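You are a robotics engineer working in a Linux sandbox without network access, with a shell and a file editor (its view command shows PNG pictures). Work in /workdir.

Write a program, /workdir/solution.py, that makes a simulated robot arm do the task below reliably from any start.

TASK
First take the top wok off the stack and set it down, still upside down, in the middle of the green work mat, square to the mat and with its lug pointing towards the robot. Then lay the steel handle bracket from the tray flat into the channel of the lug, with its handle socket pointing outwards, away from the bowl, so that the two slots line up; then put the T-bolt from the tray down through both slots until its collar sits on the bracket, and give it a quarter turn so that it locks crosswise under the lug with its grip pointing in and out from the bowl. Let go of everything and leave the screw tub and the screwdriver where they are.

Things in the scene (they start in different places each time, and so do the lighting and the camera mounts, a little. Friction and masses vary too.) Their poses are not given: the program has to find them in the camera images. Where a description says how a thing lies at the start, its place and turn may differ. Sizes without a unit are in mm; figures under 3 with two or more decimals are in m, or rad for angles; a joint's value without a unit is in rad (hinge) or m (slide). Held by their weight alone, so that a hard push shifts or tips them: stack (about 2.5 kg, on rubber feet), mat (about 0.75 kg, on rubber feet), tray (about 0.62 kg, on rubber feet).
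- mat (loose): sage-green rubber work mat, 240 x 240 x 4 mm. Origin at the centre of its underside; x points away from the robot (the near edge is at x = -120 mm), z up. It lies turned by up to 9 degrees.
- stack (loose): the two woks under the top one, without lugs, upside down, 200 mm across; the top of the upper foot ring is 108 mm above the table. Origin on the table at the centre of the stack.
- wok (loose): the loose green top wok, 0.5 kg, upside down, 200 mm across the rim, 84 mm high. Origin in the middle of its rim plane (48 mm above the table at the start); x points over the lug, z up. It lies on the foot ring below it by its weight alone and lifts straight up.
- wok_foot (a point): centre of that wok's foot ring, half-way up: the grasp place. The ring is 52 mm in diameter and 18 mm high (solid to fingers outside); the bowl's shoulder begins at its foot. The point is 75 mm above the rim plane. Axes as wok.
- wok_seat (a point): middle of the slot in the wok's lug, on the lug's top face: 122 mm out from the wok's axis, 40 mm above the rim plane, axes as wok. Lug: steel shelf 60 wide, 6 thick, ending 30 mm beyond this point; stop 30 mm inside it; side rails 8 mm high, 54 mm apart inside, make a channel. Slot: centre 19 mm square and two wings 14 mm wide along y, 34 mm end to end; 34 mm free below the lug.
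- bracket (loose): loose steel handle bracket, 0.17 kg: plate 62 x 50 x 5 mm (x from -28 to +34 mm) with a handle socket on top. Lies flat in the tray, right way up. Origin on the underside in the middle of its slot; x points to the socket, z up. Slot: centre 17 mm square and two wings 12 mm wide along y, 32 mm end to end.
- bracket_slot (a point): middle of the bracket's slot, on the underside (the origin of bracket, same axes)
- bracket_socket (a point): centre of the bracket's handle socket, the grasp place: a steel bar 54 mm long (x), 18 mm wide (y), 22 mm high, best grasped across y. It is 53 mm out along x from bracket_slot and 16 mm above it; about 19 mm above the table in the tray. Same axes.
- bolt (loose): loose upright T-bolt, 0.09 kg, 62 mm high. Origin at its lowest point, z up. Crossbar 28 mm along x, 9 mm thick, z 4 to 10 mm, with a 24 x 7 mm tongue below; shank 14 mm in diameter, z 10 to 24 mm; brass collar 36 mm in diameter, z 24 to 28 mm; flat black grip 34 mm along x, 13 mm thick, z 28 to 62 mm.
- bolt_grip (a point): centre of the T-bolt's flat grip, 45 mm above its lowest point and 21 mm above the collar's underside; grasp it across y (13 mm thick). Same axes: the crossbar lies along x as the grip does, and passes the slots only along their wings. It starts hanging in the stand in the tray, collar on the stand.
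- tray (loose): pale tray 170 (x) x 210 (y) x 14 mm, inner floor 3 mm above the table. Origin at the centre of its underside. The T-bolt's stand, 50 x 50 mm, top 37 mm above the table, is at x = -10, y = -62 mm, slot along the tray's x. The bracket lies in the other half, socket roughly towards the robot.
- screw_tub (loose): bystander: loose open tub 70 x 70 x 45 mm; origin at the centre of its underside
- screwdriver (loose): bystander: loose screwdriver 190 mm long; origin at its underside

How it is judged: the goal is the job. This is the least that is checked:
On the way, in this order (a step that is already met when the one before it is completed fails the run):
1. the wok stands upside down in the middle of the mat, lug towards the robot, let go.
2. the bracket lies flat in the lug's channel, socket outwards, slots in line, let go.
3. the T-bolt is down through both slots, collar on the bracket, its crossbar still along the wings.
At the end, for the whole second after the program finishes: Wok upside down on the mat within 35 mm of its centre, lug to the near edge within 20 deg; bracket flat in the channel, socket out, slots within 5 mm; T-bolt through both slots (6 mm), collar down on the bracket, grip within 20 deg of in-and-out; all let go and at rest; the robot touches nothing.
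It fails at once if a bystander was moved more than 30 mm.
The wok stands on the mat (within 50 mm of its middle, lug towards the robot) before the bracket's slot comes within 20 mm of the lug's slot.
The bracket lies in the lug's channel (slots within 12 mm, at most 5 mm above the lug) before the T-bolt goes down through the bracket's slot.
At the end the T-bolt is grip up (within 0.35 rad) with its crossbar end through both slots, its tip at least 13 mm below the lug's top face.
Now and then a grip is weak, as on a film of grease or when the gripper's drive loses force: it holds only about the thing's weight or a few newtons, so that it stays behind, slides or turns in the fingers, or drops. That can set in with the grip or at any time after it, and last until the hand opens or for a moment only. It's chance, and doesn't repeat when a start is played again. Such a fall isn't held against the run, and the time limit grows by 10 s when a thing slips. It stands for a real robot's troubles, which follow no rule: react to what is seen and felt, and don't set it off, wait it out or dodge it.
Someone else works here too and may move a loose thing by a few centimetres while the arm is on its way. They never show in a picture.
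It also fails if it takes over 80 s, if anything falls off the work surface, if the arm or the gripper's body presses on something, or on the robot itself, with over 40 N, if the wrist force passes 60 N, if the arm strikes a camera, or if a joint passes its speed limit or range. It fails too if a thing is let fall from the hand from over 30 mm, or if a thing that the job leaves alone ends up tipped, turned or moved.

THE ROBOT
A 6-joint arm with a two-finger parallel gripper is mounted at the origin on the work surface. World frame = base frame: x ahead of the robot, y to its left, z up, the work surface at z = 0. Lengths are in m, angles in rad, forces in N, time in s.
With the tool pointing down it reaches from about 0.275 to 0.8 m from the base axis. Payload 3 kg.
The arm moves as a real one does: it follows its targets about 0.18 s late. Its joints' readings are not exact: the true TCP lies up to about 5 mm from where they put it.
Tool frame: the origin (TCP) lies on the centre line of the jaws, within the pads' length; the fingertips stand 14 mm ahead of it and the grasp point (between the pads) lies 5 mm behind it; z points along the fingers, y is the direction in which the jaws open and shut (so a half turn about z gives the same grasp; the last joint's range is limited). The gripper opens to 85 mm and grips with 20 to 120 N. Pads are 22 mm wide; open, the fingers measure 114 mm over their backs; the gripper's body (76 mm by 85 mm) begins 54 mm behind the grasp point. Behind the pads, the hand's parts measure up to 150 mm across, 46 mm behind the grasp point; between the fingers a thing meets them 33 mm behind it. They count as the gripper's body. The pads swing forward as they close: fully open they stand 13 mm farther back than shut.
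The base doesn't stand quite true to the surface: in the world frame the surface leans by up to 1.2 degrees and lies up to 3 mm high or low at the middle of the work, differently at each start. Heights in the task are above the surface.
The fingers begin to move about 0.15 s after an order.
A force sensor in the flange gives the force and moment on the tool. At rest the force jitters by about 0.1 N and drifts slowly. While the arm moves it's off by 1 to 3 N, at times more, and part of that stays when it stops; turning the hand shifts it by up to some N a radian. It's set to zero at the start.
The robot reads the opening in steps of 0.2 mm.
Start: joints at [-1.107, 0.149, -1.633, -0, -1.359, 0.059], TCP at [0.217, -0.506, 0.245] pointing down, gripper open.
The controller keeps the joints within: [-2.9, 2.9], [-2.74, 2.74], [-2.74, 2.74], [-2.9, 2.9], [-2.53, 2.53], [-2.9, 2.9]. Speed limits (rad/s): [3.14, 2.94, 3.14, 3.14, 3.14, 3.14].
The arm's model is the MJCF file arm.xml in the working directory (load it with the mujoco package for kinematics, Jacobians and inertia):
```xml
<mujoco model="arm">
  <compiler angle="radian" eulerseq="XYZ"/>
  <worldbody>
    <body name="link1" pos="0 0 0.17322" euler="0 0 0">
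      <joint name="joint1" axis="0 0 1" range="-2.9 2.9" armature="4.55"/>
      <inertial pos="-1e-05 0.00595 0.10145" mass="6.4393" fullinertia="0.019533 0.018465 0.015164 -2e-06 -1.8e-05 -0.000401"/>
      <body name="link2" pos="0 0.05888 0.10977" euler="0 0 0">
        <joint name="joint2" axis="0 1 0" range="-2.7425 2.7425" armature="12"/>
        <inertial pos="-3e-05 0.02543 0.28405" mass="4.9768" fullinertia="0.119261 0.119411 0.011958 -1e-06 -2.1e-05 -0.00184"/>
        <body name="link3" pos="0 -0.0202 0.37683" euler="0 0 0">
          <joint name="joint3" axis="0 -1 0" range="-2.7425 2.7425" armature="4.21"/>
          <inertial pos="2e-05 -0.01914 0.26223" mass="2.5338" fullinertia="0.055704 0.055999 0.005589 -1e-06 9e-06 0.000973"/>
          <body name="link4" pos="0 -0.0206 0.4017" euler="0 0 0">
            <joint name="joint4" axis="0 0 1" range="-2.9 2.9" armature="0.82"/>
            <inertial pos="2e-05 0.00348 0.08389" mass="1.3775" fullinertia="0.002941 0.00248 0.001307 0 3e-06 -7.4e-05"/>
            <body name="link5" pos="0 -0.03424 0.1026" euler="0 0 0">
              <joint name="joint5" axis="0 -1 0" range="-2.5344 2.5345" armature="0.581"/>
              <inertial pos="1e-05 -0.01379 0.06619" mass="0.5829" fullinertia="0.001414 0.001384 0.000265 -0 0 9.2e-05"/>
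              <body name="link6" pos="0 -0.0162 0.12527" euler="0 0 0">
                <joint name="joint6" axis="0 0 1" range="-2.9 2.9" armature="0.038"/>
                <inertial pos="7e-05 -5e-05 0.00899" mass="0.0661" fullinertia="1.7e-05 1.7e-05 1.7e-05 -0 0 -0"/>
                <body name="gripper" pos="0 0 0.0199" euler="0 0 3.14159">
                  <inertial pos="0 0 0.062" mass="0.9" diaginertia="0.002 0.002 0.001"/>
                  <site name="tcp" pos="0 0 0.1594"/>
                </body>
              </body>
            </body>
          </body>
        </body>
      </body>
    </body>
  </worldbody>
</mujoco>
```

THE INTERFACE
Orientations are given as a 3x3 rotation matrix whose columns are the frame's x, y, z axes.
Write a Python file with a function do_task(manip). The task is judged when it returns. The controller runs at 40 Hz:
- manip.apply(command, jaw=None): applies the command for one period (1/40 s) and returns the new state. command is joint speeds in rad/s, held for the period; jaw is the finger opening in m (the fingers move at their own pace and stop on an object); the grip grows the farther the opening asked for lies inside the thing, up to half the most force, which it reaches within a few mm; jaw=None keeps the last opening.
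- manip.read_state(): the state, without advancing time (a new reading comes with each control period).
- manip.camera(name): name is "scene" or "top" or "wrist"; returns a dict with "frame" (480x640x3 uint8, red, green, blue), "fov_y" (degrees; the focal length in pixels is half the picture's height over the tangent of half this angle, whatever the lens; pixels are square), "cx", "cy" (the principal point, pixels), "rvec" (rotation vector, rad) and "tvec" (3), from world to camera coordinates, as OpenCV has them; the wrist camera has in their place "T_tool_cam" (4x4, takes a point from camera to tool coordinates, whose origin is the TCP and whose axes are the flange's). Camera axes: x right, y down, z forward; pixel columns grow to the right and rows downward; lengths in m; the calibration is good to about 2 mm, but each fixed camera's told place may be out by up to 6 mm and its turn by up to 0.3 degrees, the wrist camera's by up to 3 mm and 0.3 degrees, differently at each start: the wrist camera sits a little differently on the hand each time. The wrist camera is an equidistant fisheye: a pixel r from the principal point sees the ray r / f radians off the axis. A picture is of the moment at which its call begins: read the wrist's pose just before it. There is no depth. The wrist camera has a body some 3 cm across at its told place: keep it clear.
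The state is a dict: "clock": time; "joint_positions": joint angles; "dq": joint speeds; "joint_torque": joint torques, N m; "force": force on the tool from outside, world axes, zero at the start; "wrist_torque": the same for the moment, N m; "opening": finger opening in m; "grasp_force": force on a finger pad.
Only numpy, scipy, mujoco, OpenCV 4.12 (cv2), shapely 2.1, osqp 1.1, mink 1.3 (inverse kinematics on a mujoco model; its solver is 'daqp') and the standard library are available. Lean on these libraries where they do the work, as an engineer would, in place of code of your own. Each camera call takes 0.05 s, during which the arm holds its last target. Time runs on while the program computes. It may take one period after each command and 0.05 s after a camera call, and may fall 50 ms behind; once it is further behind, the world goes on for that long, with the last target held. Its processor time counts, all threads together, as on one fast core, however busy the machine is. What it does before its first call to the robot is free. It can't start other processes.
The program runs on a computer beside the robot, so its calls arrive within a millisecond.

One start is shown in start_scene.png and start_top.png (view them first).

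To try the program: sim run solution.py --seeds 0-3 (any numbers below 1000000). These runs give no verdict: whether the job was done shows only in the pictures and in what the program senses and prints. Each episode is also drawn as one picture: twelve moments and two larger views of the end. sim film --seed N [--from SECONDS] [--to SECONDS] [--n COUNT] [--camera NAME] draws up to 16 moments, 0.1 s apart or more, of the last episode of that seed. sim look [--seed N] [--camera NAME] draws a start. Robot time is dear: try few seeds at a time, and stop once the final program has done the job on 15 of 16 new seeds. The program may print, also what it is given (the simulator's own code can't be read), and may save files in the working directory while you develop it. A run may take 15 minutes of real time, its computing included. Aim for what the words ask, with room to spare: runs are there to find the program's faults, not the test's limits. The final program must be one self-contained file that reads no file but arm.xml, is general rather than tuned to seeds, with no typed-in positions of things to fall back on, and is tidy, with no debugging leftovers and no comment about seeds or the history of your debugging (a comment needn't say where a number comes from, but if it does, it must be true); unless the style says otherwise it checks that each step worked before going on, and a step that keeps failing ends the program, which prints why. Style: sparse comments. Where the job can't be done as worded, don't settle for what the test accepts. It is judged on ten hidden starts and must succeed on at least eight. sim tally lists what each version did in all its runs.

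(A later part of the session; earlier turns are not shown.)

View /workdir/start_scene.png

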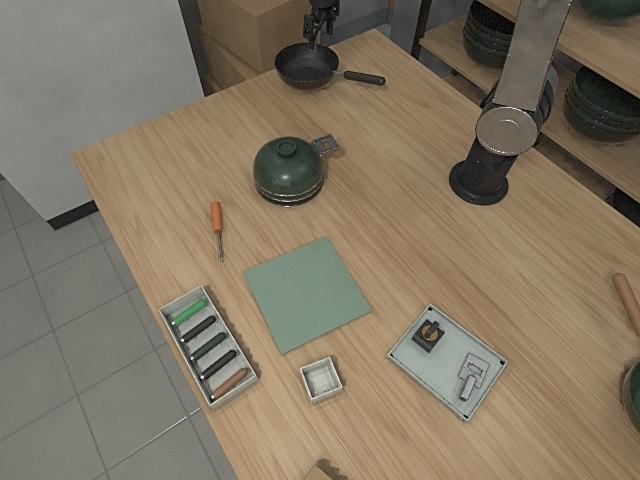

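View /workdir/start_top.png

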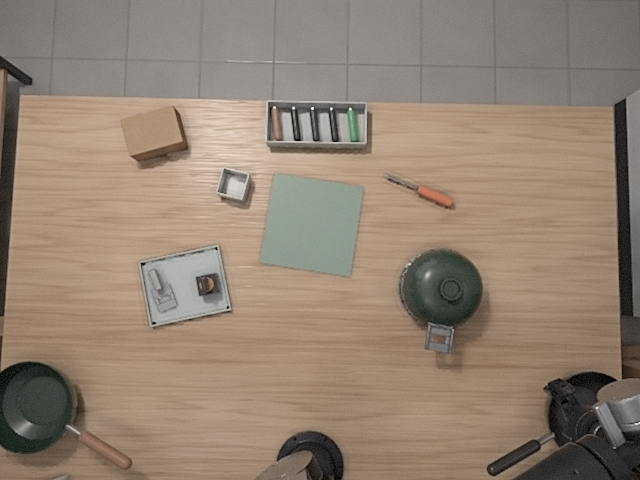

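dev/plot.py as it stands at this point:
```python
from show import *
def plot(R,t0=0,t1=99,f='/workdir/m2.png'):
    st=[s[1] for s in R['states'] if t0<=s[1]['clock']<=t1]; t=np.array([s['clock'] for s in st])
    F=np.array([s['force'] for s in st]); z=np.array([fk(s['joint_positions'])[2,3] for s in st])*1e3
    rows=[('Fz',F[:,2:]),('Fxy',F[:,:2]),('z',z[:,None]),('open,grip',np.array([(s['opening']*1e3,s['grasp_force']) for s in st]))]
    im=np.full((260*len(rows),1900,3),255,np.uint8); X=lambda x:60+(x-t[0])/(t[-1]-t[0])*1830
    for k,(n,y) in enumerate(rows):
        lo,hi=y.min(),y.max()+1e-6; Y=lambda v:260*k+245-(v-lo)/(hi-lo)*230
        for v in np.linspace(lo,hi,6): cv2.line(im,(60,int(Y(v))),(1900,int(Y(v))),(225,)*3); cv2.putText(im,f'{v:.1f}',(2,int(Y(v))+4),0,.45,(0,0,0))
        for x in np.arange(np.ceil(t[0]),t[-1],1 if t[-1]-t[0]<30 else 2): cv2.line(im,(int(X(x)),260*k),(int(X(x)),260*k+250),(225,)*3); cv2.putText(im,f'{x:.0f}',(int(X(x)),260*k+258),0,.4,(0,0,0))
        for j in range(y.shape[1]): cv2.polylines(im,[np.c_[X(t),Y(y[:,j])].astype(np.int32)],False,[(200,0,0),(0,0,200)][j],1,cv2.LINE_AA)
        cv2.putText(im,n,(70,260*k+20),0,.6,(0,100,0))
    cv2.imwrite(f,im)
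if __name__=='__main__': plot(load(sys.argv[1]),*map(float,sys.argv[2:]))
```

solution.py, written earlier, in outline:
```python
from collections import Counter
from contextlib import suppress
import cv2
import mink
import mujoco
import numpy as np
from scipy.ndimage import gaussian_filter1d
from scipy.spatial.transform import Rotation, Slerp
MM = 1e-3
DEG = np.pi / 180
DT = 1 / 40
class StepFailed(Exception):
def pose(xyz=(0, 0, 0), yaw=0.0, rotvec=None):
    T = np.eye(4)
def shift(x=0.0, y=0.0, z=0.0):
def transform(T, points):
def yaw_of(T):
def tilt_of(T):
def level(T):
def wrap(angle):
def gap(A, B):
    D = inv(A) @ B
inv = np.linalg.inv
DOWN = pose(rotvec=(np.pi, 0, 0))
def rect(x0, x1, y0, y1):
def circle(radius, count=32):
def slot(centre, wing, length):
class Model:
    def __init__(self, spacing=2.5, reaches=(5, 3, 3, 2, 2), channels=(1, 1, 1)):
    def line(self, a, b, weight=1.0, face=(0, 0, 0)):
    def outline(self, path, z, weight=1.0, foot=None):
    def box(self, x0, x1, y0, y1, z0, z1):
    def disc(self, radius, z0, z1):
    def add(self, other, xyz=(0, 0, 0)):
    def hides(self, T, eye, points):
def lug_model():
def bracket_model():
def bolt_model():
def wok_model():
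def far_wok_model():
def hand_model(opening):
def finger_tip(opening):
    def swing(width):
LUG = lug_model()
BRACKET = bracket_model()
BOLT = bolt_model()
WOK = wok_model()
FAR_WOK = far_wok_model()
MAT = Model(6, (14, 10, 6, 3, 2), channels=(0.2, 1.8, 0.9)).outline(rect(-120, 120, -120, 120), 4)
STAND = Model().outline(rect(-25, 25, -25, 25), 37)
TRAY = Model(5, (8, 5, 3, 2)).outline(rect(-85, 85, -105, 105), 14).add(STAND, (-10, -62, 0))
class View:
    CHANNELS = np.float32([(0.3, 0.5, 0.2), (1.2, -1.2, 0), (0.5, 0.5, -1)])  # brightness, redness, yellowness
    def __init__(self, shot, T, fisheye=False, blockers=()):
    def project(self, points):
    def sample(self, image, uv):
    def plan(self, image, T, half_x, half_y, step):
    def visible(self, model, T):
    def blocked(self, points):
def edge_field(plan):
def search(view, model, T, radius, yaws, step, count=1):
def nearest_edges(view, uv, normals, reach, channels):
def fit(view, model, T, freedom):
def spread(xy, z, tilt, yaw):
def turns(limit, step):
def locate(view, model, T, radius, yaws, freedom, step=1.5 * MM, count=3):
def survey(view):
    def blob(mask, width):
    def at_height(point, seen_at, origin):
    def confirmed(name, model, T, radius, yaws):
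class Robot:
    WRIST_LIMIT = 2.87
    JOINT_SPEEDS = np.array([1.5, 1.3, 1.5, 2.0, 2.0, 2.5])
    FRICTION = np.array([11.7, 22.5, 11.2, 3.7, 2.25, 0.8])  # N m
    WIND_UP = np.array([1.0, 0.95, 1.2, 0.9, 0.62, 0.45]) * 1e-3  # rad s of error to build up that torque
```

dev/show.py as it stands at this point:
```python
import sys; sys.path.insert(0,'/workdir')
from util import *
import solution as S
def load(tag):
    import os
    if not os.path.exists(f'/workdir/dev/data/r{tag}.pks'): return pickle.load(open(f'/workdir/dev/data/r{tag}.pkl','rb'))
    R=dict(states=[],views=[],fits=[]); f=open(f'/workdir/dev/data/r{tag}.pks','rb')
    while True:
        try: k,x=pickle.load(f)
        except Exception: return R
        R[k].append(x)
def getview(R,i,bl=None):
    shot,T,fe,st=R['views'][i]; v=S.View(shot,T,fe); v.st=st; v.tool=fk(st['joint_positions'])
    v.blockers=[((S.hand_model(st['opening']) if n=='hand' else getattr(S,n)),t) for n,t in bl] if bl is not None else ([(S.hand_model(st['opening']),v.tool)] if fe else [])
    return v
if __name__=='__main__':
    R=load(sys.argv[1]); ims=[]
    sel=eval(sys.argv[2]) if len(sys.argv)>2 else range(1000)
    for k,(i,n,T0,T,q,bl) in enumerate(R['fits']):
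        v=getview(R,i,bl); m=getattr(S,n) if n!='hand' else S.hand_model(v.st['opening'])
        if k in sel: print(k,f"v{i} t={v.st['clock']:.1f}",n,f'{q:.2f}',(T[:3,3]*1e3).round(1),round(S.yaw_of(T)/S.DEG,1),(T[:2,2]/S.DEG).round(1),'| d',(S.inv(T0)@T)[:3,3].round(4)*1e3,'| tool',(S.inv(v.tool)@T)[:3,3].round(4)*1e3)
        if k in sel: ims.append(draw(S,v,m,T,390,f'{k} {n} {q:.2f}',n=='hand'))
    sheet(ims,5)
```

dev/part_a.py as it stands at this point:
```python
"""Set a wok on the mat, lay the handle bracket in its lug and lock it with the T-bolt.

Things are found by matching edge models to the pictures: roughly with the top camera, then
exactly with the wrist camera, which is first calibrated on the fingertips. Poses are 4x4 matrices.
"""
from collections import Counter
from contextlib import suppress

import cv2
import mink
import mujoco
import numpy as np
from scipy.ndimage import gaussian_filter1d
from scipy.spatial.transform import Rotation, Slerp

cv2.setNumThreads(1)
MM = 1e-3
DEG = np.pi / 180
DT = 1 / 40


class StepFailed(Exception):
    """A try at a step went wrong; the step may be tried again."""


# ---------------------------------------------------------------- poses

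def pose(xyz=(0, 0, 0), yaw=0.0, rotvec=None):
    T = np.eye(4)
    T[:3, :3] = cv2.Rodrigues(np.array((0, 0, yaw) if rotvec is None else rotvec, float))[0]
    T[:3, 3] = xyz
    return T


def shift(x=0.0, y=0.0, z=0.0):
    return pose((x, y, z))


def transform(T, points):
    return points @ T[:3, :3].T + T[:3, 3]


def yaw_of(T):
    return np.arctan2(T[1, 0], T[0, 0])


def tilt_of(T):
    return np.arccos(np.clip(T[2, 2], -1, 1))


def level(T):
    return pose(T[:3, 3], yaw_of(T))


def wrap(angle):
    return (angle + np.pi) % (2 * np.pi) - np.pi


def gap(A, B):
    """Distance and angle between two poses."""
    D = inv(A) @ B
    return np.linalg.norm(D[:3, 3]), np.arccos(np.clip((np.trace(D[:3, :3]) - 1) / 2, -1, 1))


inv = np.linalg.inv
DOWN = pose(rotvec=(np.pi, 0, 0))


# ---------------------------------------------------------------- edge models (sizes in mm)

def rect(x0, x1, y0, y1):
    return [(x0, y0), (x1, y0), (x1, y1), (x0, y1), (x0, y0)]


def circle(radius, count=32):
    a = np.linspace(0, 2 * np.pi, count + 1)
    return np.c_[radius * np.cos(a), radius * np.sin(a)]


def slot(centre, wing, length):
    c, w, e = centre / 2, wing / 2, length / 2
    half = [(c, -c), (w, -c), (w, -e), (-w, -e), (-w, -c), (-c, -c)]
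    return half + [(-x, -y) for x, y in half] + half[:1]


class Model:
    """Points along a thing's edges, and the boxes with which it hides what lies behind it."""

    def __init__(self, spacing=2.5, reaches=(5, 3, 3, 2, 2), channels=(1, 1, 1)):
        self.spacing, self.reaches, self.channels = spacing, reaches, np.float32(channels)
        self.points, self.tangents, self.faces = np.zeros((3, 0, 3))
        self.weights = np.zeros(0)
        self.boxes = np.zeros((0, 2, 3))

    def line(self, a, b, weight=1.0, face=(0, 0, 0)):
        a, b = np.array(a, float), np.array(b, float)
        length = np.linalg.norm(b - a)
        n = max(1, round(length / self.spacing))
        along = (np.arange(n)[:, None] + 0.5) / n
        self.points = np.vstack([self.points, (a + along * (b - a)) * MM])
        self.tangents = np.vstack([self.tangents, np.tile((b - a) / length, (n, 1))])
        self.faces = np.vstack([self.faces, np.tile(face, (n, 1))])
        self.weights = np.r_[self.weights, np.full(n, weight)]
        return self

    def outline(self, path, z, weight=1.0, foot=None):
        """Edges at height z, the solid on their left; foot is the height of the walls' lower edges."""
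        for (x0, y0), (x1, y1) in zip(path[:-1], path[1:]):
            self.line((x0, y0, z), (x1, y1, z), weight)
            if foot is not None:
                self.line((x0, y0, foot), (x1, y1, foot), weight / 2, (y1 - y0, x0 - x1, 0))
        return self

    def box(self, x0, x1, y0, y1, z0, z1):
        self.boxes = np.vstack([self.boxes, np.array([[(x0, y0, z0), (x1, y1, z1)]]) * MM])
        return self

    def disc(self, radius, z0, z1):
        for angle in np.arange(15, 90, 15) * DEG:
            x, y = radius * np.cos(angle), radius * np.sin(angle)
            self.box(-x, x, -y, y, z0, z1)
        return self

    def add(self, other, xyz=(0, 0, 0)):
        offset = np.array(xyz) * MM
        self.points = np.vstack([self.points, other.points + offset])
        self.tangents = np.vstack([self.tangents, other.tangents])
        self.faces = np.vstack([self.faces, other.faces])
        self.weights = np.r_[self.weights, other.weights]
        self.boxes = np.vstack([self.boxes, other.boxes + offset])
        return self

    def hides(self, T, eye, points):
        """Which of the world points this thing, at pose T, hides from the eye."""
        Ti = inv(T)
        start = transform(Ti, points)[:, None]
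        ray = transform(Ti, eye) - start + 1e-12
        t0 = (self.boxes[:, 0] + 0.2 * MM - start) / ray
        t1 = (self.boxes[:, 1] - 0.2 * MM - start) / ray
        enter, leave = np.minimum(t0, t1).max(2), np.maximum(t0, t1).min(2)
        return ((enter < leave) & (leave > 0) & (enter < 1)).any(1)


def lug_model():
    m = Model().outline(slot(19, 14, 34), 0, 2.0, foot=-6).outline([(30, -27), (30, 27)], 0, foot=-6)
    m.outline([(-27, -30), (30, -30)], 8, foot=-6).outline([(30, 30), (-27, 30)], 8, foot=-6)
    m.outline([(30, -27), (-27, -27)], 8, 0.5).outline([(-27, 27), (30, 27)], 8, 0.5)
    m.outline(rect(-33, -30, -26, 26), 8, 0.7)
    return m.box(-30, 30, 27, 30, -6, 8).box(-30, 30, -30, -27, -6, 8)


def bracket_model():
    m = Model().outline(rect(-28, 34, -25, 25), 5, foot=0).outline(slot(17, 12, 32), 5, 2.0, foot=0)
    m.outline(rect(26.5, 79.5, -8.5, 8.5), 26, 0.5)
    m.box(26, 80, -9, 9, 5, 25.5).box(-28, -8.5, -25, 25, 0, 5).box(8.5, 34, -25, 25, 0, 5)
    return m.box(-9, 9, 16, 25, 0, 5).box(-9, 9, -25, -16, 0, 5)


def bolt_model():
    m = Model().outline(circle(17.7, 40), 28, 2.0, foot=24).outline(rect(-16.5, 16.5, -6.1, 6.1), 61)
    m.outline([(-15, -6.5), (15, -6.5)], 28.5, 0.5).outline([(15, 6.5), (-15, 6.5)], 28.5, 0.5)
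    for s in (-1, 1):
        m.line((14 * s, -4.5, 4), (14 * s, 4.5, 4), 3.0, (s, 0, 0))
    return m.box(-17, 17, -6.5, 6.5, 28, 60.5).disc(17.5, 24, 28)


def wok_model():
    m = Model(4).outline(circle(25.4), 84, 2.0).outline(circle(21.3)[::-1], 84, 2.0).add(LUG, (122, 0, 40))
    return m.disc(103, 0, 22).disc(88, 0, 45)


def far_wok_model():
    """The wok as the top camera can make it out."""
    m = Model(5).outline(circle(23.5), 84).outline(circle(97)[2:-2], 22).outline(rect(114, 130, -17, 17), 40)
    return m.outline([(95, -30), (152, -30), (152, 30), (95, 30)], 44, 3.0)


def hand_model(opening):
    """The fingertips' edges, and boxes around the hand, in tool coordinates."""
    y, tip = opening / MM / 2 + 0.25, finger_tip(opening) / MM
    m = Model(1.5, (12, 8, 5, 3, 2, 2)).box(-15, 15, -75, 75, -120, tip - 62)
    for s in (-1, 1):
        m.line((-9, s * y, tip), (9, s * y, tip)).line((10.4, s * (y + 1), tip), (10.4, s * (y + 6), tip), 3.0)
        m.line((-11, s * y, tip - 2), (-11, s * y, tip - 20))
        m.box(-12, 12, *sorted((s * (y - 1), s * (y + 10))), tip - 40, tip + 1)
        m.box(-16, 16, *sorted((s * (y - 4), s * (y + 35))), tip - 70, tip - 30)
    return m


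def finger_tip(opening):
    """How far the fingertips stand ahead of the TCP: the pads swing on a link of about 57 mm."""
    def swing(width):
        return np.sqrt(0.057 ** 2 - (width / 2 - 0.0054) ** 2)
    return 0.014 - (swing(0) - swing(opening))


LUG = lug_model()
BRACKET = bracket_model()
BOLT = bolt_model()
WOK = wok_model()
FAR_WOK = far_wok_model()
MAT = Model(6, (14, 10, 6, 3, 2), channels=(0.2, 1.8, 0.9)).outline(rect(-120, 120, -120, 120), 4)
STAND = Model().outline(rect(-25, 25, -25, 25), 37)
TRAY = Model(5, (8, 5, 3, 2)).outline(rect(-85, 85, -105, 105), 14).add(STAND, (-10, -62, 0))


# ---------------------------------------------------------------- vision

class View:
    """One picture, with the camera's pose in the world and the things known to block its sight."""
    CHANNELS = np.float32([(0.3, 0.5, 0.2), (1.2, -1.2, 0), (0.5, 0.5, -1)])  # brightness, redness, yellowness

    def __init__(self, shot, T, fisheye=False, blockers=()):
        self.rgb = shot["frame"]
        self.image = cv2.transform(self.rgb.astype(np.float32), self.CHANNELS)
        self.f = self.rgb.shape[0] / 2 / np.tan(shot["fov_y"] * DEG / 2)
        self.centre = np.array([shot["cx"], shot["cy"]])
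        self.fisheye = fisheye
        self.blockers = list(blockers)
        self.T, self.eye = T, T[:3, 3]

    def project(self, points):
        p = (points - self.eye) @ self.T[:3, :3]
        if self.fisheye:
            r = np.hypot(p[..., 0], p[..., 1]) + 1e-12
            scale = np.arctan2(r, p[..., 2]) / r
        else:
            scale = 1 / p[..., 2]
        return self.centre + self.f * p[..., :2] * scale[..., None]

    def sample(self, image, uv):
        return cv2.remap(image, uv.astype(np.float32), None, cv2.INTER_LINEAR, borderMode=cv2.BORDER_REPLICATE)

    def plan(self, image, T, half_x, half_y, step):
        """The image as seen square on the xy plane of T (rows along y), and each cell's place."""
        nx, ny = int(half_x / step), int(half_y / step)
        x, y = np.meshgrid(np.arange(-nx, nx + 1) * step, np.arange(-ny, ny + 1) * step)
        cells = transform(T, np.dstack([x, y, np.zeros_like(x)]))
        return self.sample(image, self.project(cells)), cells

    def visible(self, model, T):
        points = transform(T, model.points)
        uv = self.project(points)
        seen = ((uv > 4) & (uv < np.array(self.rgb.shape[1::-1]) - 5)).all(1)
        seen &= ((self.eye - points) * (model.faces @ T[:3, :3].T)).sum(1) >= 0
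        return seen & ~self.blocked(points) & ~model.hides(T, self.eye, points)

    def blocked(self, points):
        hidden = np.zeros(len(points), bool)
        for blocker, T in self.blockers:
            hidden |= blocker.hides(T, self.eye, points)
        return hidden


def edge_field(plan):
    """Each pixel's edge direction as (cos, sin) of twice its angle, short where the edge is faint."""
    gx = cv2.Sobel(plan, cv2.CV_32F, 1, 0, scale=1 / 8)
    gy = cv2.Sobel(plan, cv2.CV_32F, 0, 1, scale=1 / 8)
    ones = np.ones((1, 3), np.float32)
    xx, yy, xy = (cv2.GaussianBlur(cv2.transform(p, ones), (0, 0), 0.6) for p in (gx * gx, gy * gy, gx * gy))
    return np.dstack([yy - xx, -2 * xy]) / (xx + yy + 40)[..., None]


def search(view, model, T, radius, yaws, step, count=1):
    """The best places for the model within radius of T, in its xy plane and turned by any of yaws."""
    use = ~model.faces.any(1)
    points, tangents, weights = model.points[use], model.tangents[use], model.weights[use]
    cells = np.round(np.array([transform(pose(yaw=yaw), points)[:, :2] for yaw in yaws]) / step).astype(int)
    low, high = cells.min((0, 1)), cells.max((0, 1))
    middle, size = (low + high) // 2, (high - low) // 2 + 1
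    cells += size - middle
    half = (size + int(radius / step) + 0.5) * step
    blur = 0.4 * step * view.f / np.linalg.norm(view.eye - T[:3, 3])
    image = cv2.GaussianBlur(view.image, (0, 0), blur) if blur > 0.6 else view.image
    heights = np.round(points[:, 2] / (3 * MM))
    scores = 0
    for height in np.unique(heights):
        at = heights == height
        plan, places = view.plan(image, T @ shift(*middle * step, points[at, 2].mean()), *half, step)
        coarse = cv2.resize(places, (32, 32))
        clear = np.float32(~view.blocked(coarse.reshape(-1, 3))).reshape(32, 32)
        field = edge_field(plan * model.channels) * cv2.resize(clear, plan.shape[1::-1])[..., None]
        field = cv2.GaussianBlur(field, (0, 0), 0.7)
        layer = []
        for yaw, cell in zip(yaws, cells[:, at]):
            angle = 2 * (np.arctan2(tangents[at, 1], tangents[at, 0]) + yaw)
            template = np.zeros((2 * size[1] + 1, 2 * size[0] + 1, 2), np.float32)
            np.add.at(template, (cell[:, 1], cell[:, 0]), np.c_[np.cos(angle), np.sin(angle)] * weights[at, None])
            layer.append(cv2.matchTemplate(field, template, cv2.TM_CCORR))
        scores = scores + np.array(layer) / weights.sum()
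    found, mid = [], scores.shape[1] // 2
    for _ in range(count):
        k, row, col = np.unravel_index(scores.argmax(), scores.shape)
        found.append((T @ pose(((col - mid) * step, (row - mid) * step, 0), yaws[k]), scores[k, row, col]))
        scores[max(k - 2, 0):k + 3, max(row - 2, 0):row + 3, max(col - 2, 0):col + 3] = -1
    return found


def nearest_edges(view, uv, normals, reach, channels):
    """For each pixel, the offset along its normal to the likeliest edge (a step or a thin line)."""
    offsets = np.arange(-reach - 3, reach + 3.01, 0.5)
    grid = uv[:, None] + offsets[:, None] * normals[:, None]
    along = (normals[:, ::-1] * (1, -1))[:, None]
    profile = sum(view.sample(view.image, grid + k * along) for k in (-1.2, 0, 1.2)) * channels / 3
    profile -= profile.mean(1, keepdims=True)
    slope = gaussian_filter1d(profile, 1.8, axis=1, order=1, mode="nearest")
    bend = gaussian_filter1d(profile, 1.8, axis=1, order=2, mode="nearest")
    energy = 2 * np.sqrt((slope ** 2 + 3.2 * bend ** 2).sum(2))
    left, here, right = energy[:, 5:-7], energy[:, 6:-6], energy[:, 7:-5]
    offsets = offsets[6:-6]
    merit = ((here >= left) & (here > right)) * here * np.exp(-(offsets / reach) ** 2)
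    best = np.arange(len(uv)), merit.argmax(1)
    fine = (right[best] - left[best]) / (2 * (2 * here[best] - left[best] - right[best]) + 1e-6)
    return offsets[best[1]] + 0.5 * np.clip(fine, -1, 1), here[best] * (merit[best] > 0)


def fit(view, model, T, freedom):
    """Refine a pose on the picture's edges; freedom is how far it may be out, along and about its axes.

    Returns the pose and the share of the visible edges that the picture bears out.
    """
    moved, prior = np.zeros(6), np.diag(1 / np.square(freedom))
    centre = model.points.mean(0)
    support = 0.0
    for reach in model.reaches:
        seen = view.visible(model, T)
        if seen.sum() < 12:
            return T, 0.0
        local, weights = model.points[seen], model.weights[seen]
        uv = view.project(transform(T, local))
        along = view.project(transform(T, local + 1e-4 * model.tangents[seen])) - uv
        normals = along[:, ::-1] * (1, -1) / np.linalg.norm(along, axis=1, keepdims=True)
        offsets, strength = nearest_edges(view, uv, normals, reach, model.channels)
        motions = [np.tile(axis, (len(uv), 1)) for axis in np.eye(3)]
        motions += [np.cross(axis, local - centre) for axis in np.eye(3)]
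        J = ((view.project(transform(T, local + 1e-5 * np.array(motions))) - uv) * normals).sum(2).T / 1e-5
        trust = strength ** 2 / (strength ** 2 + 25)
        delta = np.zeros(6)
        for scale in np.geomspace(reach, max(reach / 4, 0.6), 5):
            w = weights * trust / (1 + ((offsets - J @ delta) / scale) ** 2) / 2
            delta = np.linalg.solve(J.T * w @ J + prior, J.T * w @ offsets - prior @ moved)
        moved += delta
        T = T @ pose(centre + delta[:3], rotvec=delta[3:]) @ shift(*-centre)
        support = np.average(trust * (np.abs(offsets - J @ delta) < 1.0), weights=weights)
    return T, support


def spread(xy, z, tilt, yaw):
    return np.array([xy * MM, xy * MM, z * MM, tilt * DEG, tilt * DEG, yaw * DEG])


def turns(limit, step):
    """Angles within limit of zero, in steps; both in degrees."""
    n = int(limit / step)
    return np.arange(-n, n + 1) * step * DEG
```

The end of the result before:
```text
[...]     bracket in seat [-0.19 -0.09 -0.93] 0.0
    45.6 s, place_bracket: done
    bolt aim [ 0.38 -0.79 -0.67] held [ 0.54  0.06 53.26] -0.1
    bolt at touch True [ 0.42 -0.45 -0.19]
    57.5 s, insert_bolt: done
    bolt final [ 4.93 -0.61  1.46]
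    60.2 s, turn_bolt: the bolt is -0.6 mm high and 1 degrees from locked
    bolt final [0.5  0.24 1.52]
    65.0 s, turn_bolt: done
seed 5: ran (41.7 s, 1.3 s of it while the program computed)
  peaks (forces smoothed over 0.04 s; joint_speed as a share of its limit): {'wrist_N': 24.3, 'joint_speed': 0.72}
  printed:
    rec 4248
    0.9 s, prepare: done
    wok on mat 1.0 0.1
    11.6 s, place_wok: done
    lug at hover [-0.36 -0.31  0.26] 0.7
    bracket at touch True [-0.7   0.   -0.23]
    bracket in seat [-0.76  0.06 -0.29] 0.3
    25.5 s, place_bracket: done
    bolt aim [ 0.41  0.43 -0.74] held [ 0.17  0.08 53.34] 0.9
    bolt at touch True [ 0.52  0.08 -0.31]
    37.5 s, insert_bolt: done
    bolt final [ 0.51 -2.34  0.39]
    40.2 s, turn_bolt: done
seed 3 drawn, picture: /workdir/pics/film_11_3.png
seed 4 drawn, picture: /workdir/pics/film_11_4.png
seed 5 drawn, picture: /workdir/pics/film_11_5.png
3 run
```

```bash
cd /workdir/dev; python plot.py 7645 14 66; python - <<'E'
from show import *
R=load('7645'); ims=[]
for k,(i,n,T0,T,q,bl) in enumerate(R['fits']):
    t=R['views'][i][3]['clock']
    if (22<t<38 and (k%5==0 or n!='BRACKET' or t>23)) or t>57:
        v=getview(R,i,bl); print(k,round(t,1),n,round(q,2),ps(S,T)); 
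        if t>57 or k%5==0: ims.append(draw(S,v,getattr(S,n),T,390,f'{k} {n} {q:.2f} t{t:.1f}',pad=40))
sheet(ims[:15],5)
E
cd ..; sim film --seed 4 --from 20 --to 31 --n 12 --camera wrist
```

View /workdir/m.png

View /workdir/m2.png

```text
35 22.7 BRACKET 0.56 [506.0101 -70.51    65.5823] yaw -179.8 n [-0.5446 -0.773 ]
40 22.7 BRACKET 0.41 [481.4019 -65.4822  38.007 ] yaw -178.1 n [39.0642 -2.1102]
45 22.7 BRACKET 0.32 [498.3918 -72.433   46.0882] yaw 178.9 n [21.3868  1.4336]
49 34.0 BRACKET 0.79 [ 604.2178 -354.6872    1.2884] yaw -174.7 n [-0.1004 -0.652 ]
50 35.5 BRACKET 0.75 [ 604.3657 -354.5547    2.6796] yaw -175.1 n [-0.1718 -0.4811]
93 60.2 BOLT 0.74 [504.5779 -71.1429  23.1043] yaw 1.7 n [1.4044 0.0442]
94 60.2 BRACKET 0.69 [509.46   -70.2643  42.7039] yaw -179.7 n [0.0827 0.0815]
95 61.4 BOLT 0.71 [505.5474 -71.172   24.6754] yaw 0.8 n [-0.149  0.047]
96 65.0 BOLT 0.73 [505.2216 -70.8598  24.7155] yaw 1.8 n [0.5563 0.0642]
97 65.0 BRACKET 0.8 [505.4987 -70.3208  43.4682] yaw -179.7 n [0.6529 0.12  ]
picture: /workdir/pics/part_1_4.png
```

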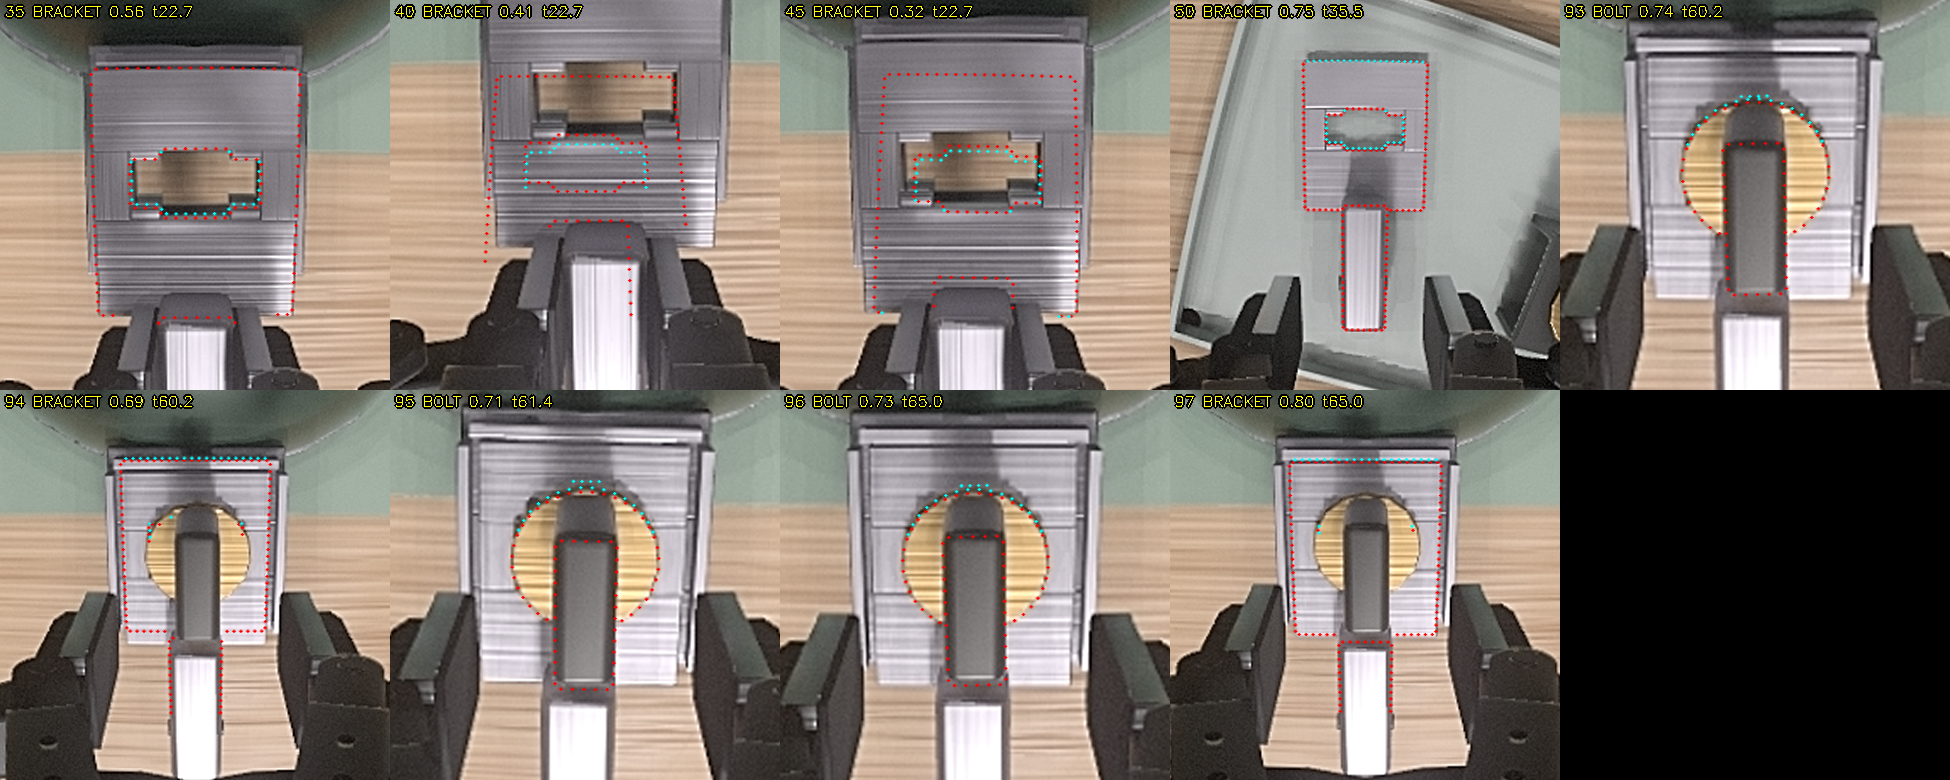

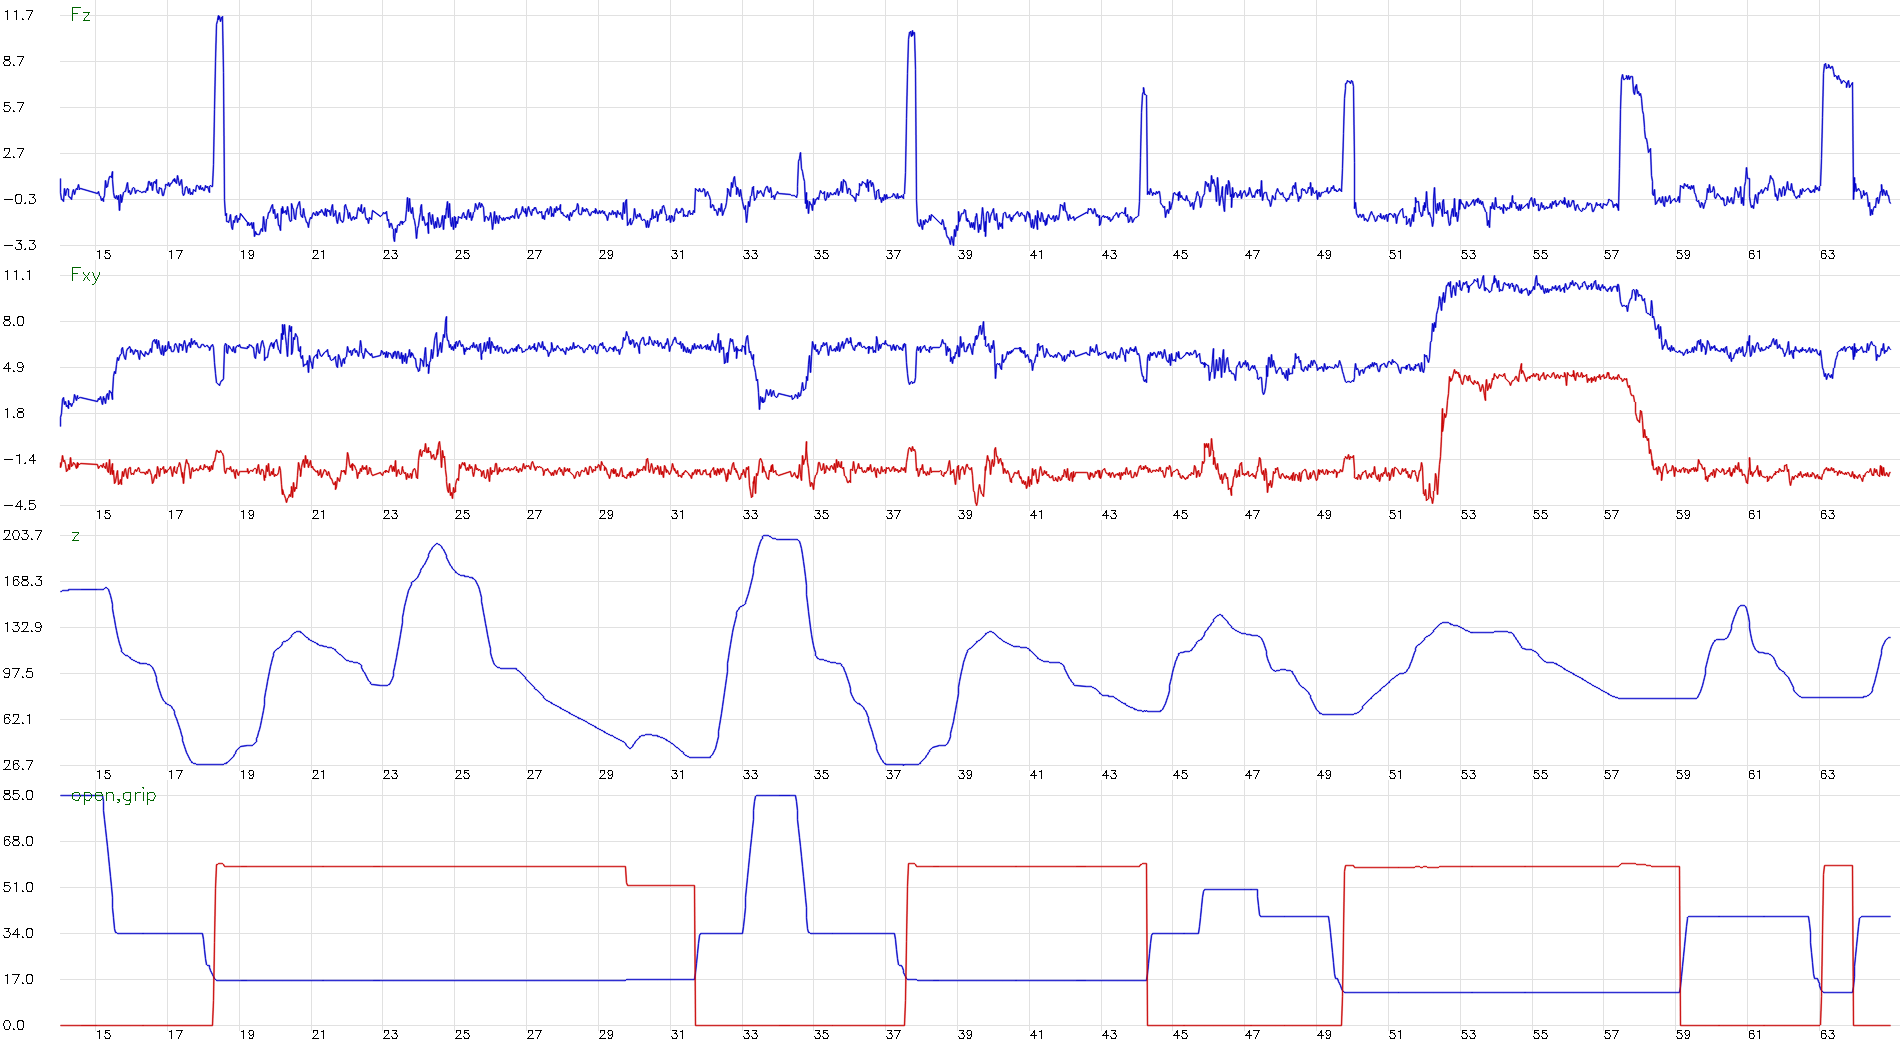

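```bash
cd /workdir/dev; cat > t7.py <<'E'
from show import *
from scipy.ndimage import gaussian_filter1d
import collections
def scores(v,m,T):
    seen=v.visible(m,T); P=m.points[seen]; w=m.weights[seen]; tg=m.tangents[seen]
    if seen.sum()<12: return np.zeros(5)
    uv=v.project(S.transform(T,P)); al=v.project(S.transform(T,P+1e-4*tg))-uv; n=al[:,::-1]*(1,-1)/np.linalg.norm(al,axis=1,keepdims=True)
    o,s=S.nearest_edges(v,uv,n,2,m.channels); g1=s**2/(s**2+25)*(abs(o)<1)
    o,s=S.nearest_edges(v,uv,n,1,m.channels); g2=s**2/(s**2+25)*(abs(o)<1)
    g3=s**2/(s**2+60)*np.exp(-(o/1.2)**2)
    def grp(g):
        a=np.average(g,weights=w*tg[:,0]**2+1e-9); b=np.average(g,weights=w*tg[:,1]**2+1e-9); return np.sqrt(a*b)
    return np.array([np.average(g1,weights=w),grp(g1),np.average(g2,weights=w),grp(g2),grp(g3)])
rng=np.random.default_rng(0); TR=collections.defaultdict(list); FA=collections.defaultdict(list); rel=collections.defaultdict(list)
for tag in ('7045','7645','4248','0659'):
    R=load(tag); best={}
    for i,n,T0,T,q,bl in R['fits']:
        if n in('hand','FAR_WOK') or i==0: continue
        if (i,n) not in best or q>best[i,n][1]: best[i,n]=(T,q,bl)
    for (i,n),(T,q,bl) in best.items():
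        if q<.5: continue
        v=getview(R,i,bl); m=getattr(S,n); key=n+('*' if v.st['grasp_force']>1 else ''); t=scores(v,m,T); TR[key].append(t); f=[]
        for _ in range(14):
            d=rng.normal(size=3)*(.006,.006,.004); X,_=S.fit(v,m,T@S.pose(d,rng.normal()*.04),S.RESTING)
            if np.linalg.norm((v.project(S.transform(X,m.points))-v.project(S.transform(T,m.points))),axis=1).mean()>5: f.append(scores(v,m,X))
        if f: FA[key].append(np.max(f,0)); rel[key].append(t-np.max(f,0))
np.set_printoptions(precision=2)
for k in TR: print(f'{k:9}',len(TR[k]),'true min',np.min(TR[k],0),'med',np.median(TR[k],0),'| false max',np.max(FA[k],0) if FA[k] else '','med',np.median(FA[k],0) if FA[k] else '','| margin min',np.min(rel[k],0) if FA[k] else '')
E
sed -i 's/^BOLT = bolt_model()/BOLT = bolt_model()/' part_a.py; python - <<'E'
s=open('show.py').read().replace("import solution as S","import solution as S\nS.HANGING_BOLT=S.Model().add(S.BOLT).add(S.STAND,(0,0,-13))"); open('show.py','w').write(s)
E
OMP_NUM_THREADS=1 python t7.py
```

```text
LUG       13 true min [0.74 0.74 0.76 0.75 0.65] med [0.84 0.84 0.84 0.84 0.74] | false max [0.65 0.63 0.65 0.63 0.52] med [0.49 0.48 0.49 0.47 0.39] | margin min [0.24 0.23 0.24 0.23 0.2 ]
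WOK       12 true min [0.75 0.75 0.76 0.76 0.63] med [0.83 0.82 0.83 0.82 0.71] | false max [0.58 0.56 0.59 0.56 0.45] med [0.45 0.44 0.46 0.45 0.37] | margin min [0.22 0.22 0.22 0.22 0.21]
WOK*      8 true min [0.81 0.81 0.81 0.81 0.7 ] med [0.83 0.83 0.84 0.84 0.72] | false max [0.58 0.57 0.58 0.57 0.49] med [0.47 0.45 0.48 0.46 0.38] | margin min [0.24 0.25 0.24 0.25 0.23]
MAT*      4 true min [0.74 0.74 0.74 0.74 0.65] med [0.9  0.89 0.9  0.89 0.77] | false max [0.77 0.72 0.77 0.72 0.65] med [0.72 0.67 0.72 0.67 0.59] | margin min [0.16 0.21 0.16 0.21 0.17]
MAT       4 true min [0.83 0.81 0.83 0.81 0.72] med [0.85 0.84 0.85 0.84 0.75] | false max [0.5  0.52 0.5  0.52 0.46] med [0.35 0.36 0.35 0.36 0.3 ] | margin min [0.35 0.33 0.35 0.33 0.3 ]
TRAY      3 true min [0.79 0.78 0.79 0.78 0.67] med [0.85 0.85 0.85 0.85 0.77] | false max [0.74 0.7  0.74 0.7  0.6 ] med [0.66 0.62 0.66 0.62 0.55] | margin min [0.12 0.2  0.13 0.2  0.17]
BRACKET   19 true min [0.69 0.64 0.68 0.63 0.53] med [0.77 0.77 0.78 0.78 0.64] | false max [0.72 0.71 0.74 0.72 0.59] med [0.51 0.47 0.52 0.48 0.36] | margin min [ 0.05 -0.01  0.04 -0.02  0.05]
BRACKET*  23 true min [0.57 0.56 0.57 0.56 0.45] med [0.78 0.78 0.78 0.78 0.68] | false max [0.69 0.69 0.69 0.69 0.58] med [0.51 0.47 0.51 0.47 0.36] | margin min [-0.01 -0.01  0.02  0.02  0.04]
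LUG*      9 true min [0.67 0.65 0.68 0.65 0.56] med [0.84 0.84 0.84 0.84 0.72] | false max [0.73 0.72 0.75 0.73 0.61] med [0.57 0.51 0.57 0.52 0.42] | margin min [-0.04 -0.03 -0.08 -0.08 -0.03]
BOLT      14 true min [0.7  0.66 0.71 0.67 0.57] med [0.77 0.74 0.76 0.73 0.64] | false max [0.56 0.54 0.56 0.54 0.43] med [0.37 0.36 0.37 0.36 0.27] | margin min [0.18 0.15 0.18 0.15 0.13]
STAND     3 true min [0.88 0.88 0.88 0.88 0.75] med [0.9  0.9  0.9  0.9  0.79] | false max [0.76 0.76 0.76 0.76 0.66] med [0.63 0.62 0.63 0.62 0.52] | margin min [0.14 0.14 0.14 0.14 0.13]
BOLT*     12 true min [0.6  0.63 0.6  0.63 0.5 ] med [0.67 0.66 0.67 0.68 0.56] | false max [0.47 0.46 0.47 0.46 0.37] med [0.43 0.39 0.43 0.39 0.29] | margin min [0.17 0.23 0.17 0.24 0.18]
HANGING_BOLT 4 true min [0.6  0.6  0.6  0.6  0.52] med [0.73 0.72 0.74 0.73 0.63] | false max [0.42 0.42 0.42 0.42 0.35] med [0.37 0.36 0.37 0.36 0.3 ] | margin min [0.18 0.18 0.18 0.18 0.17]
```

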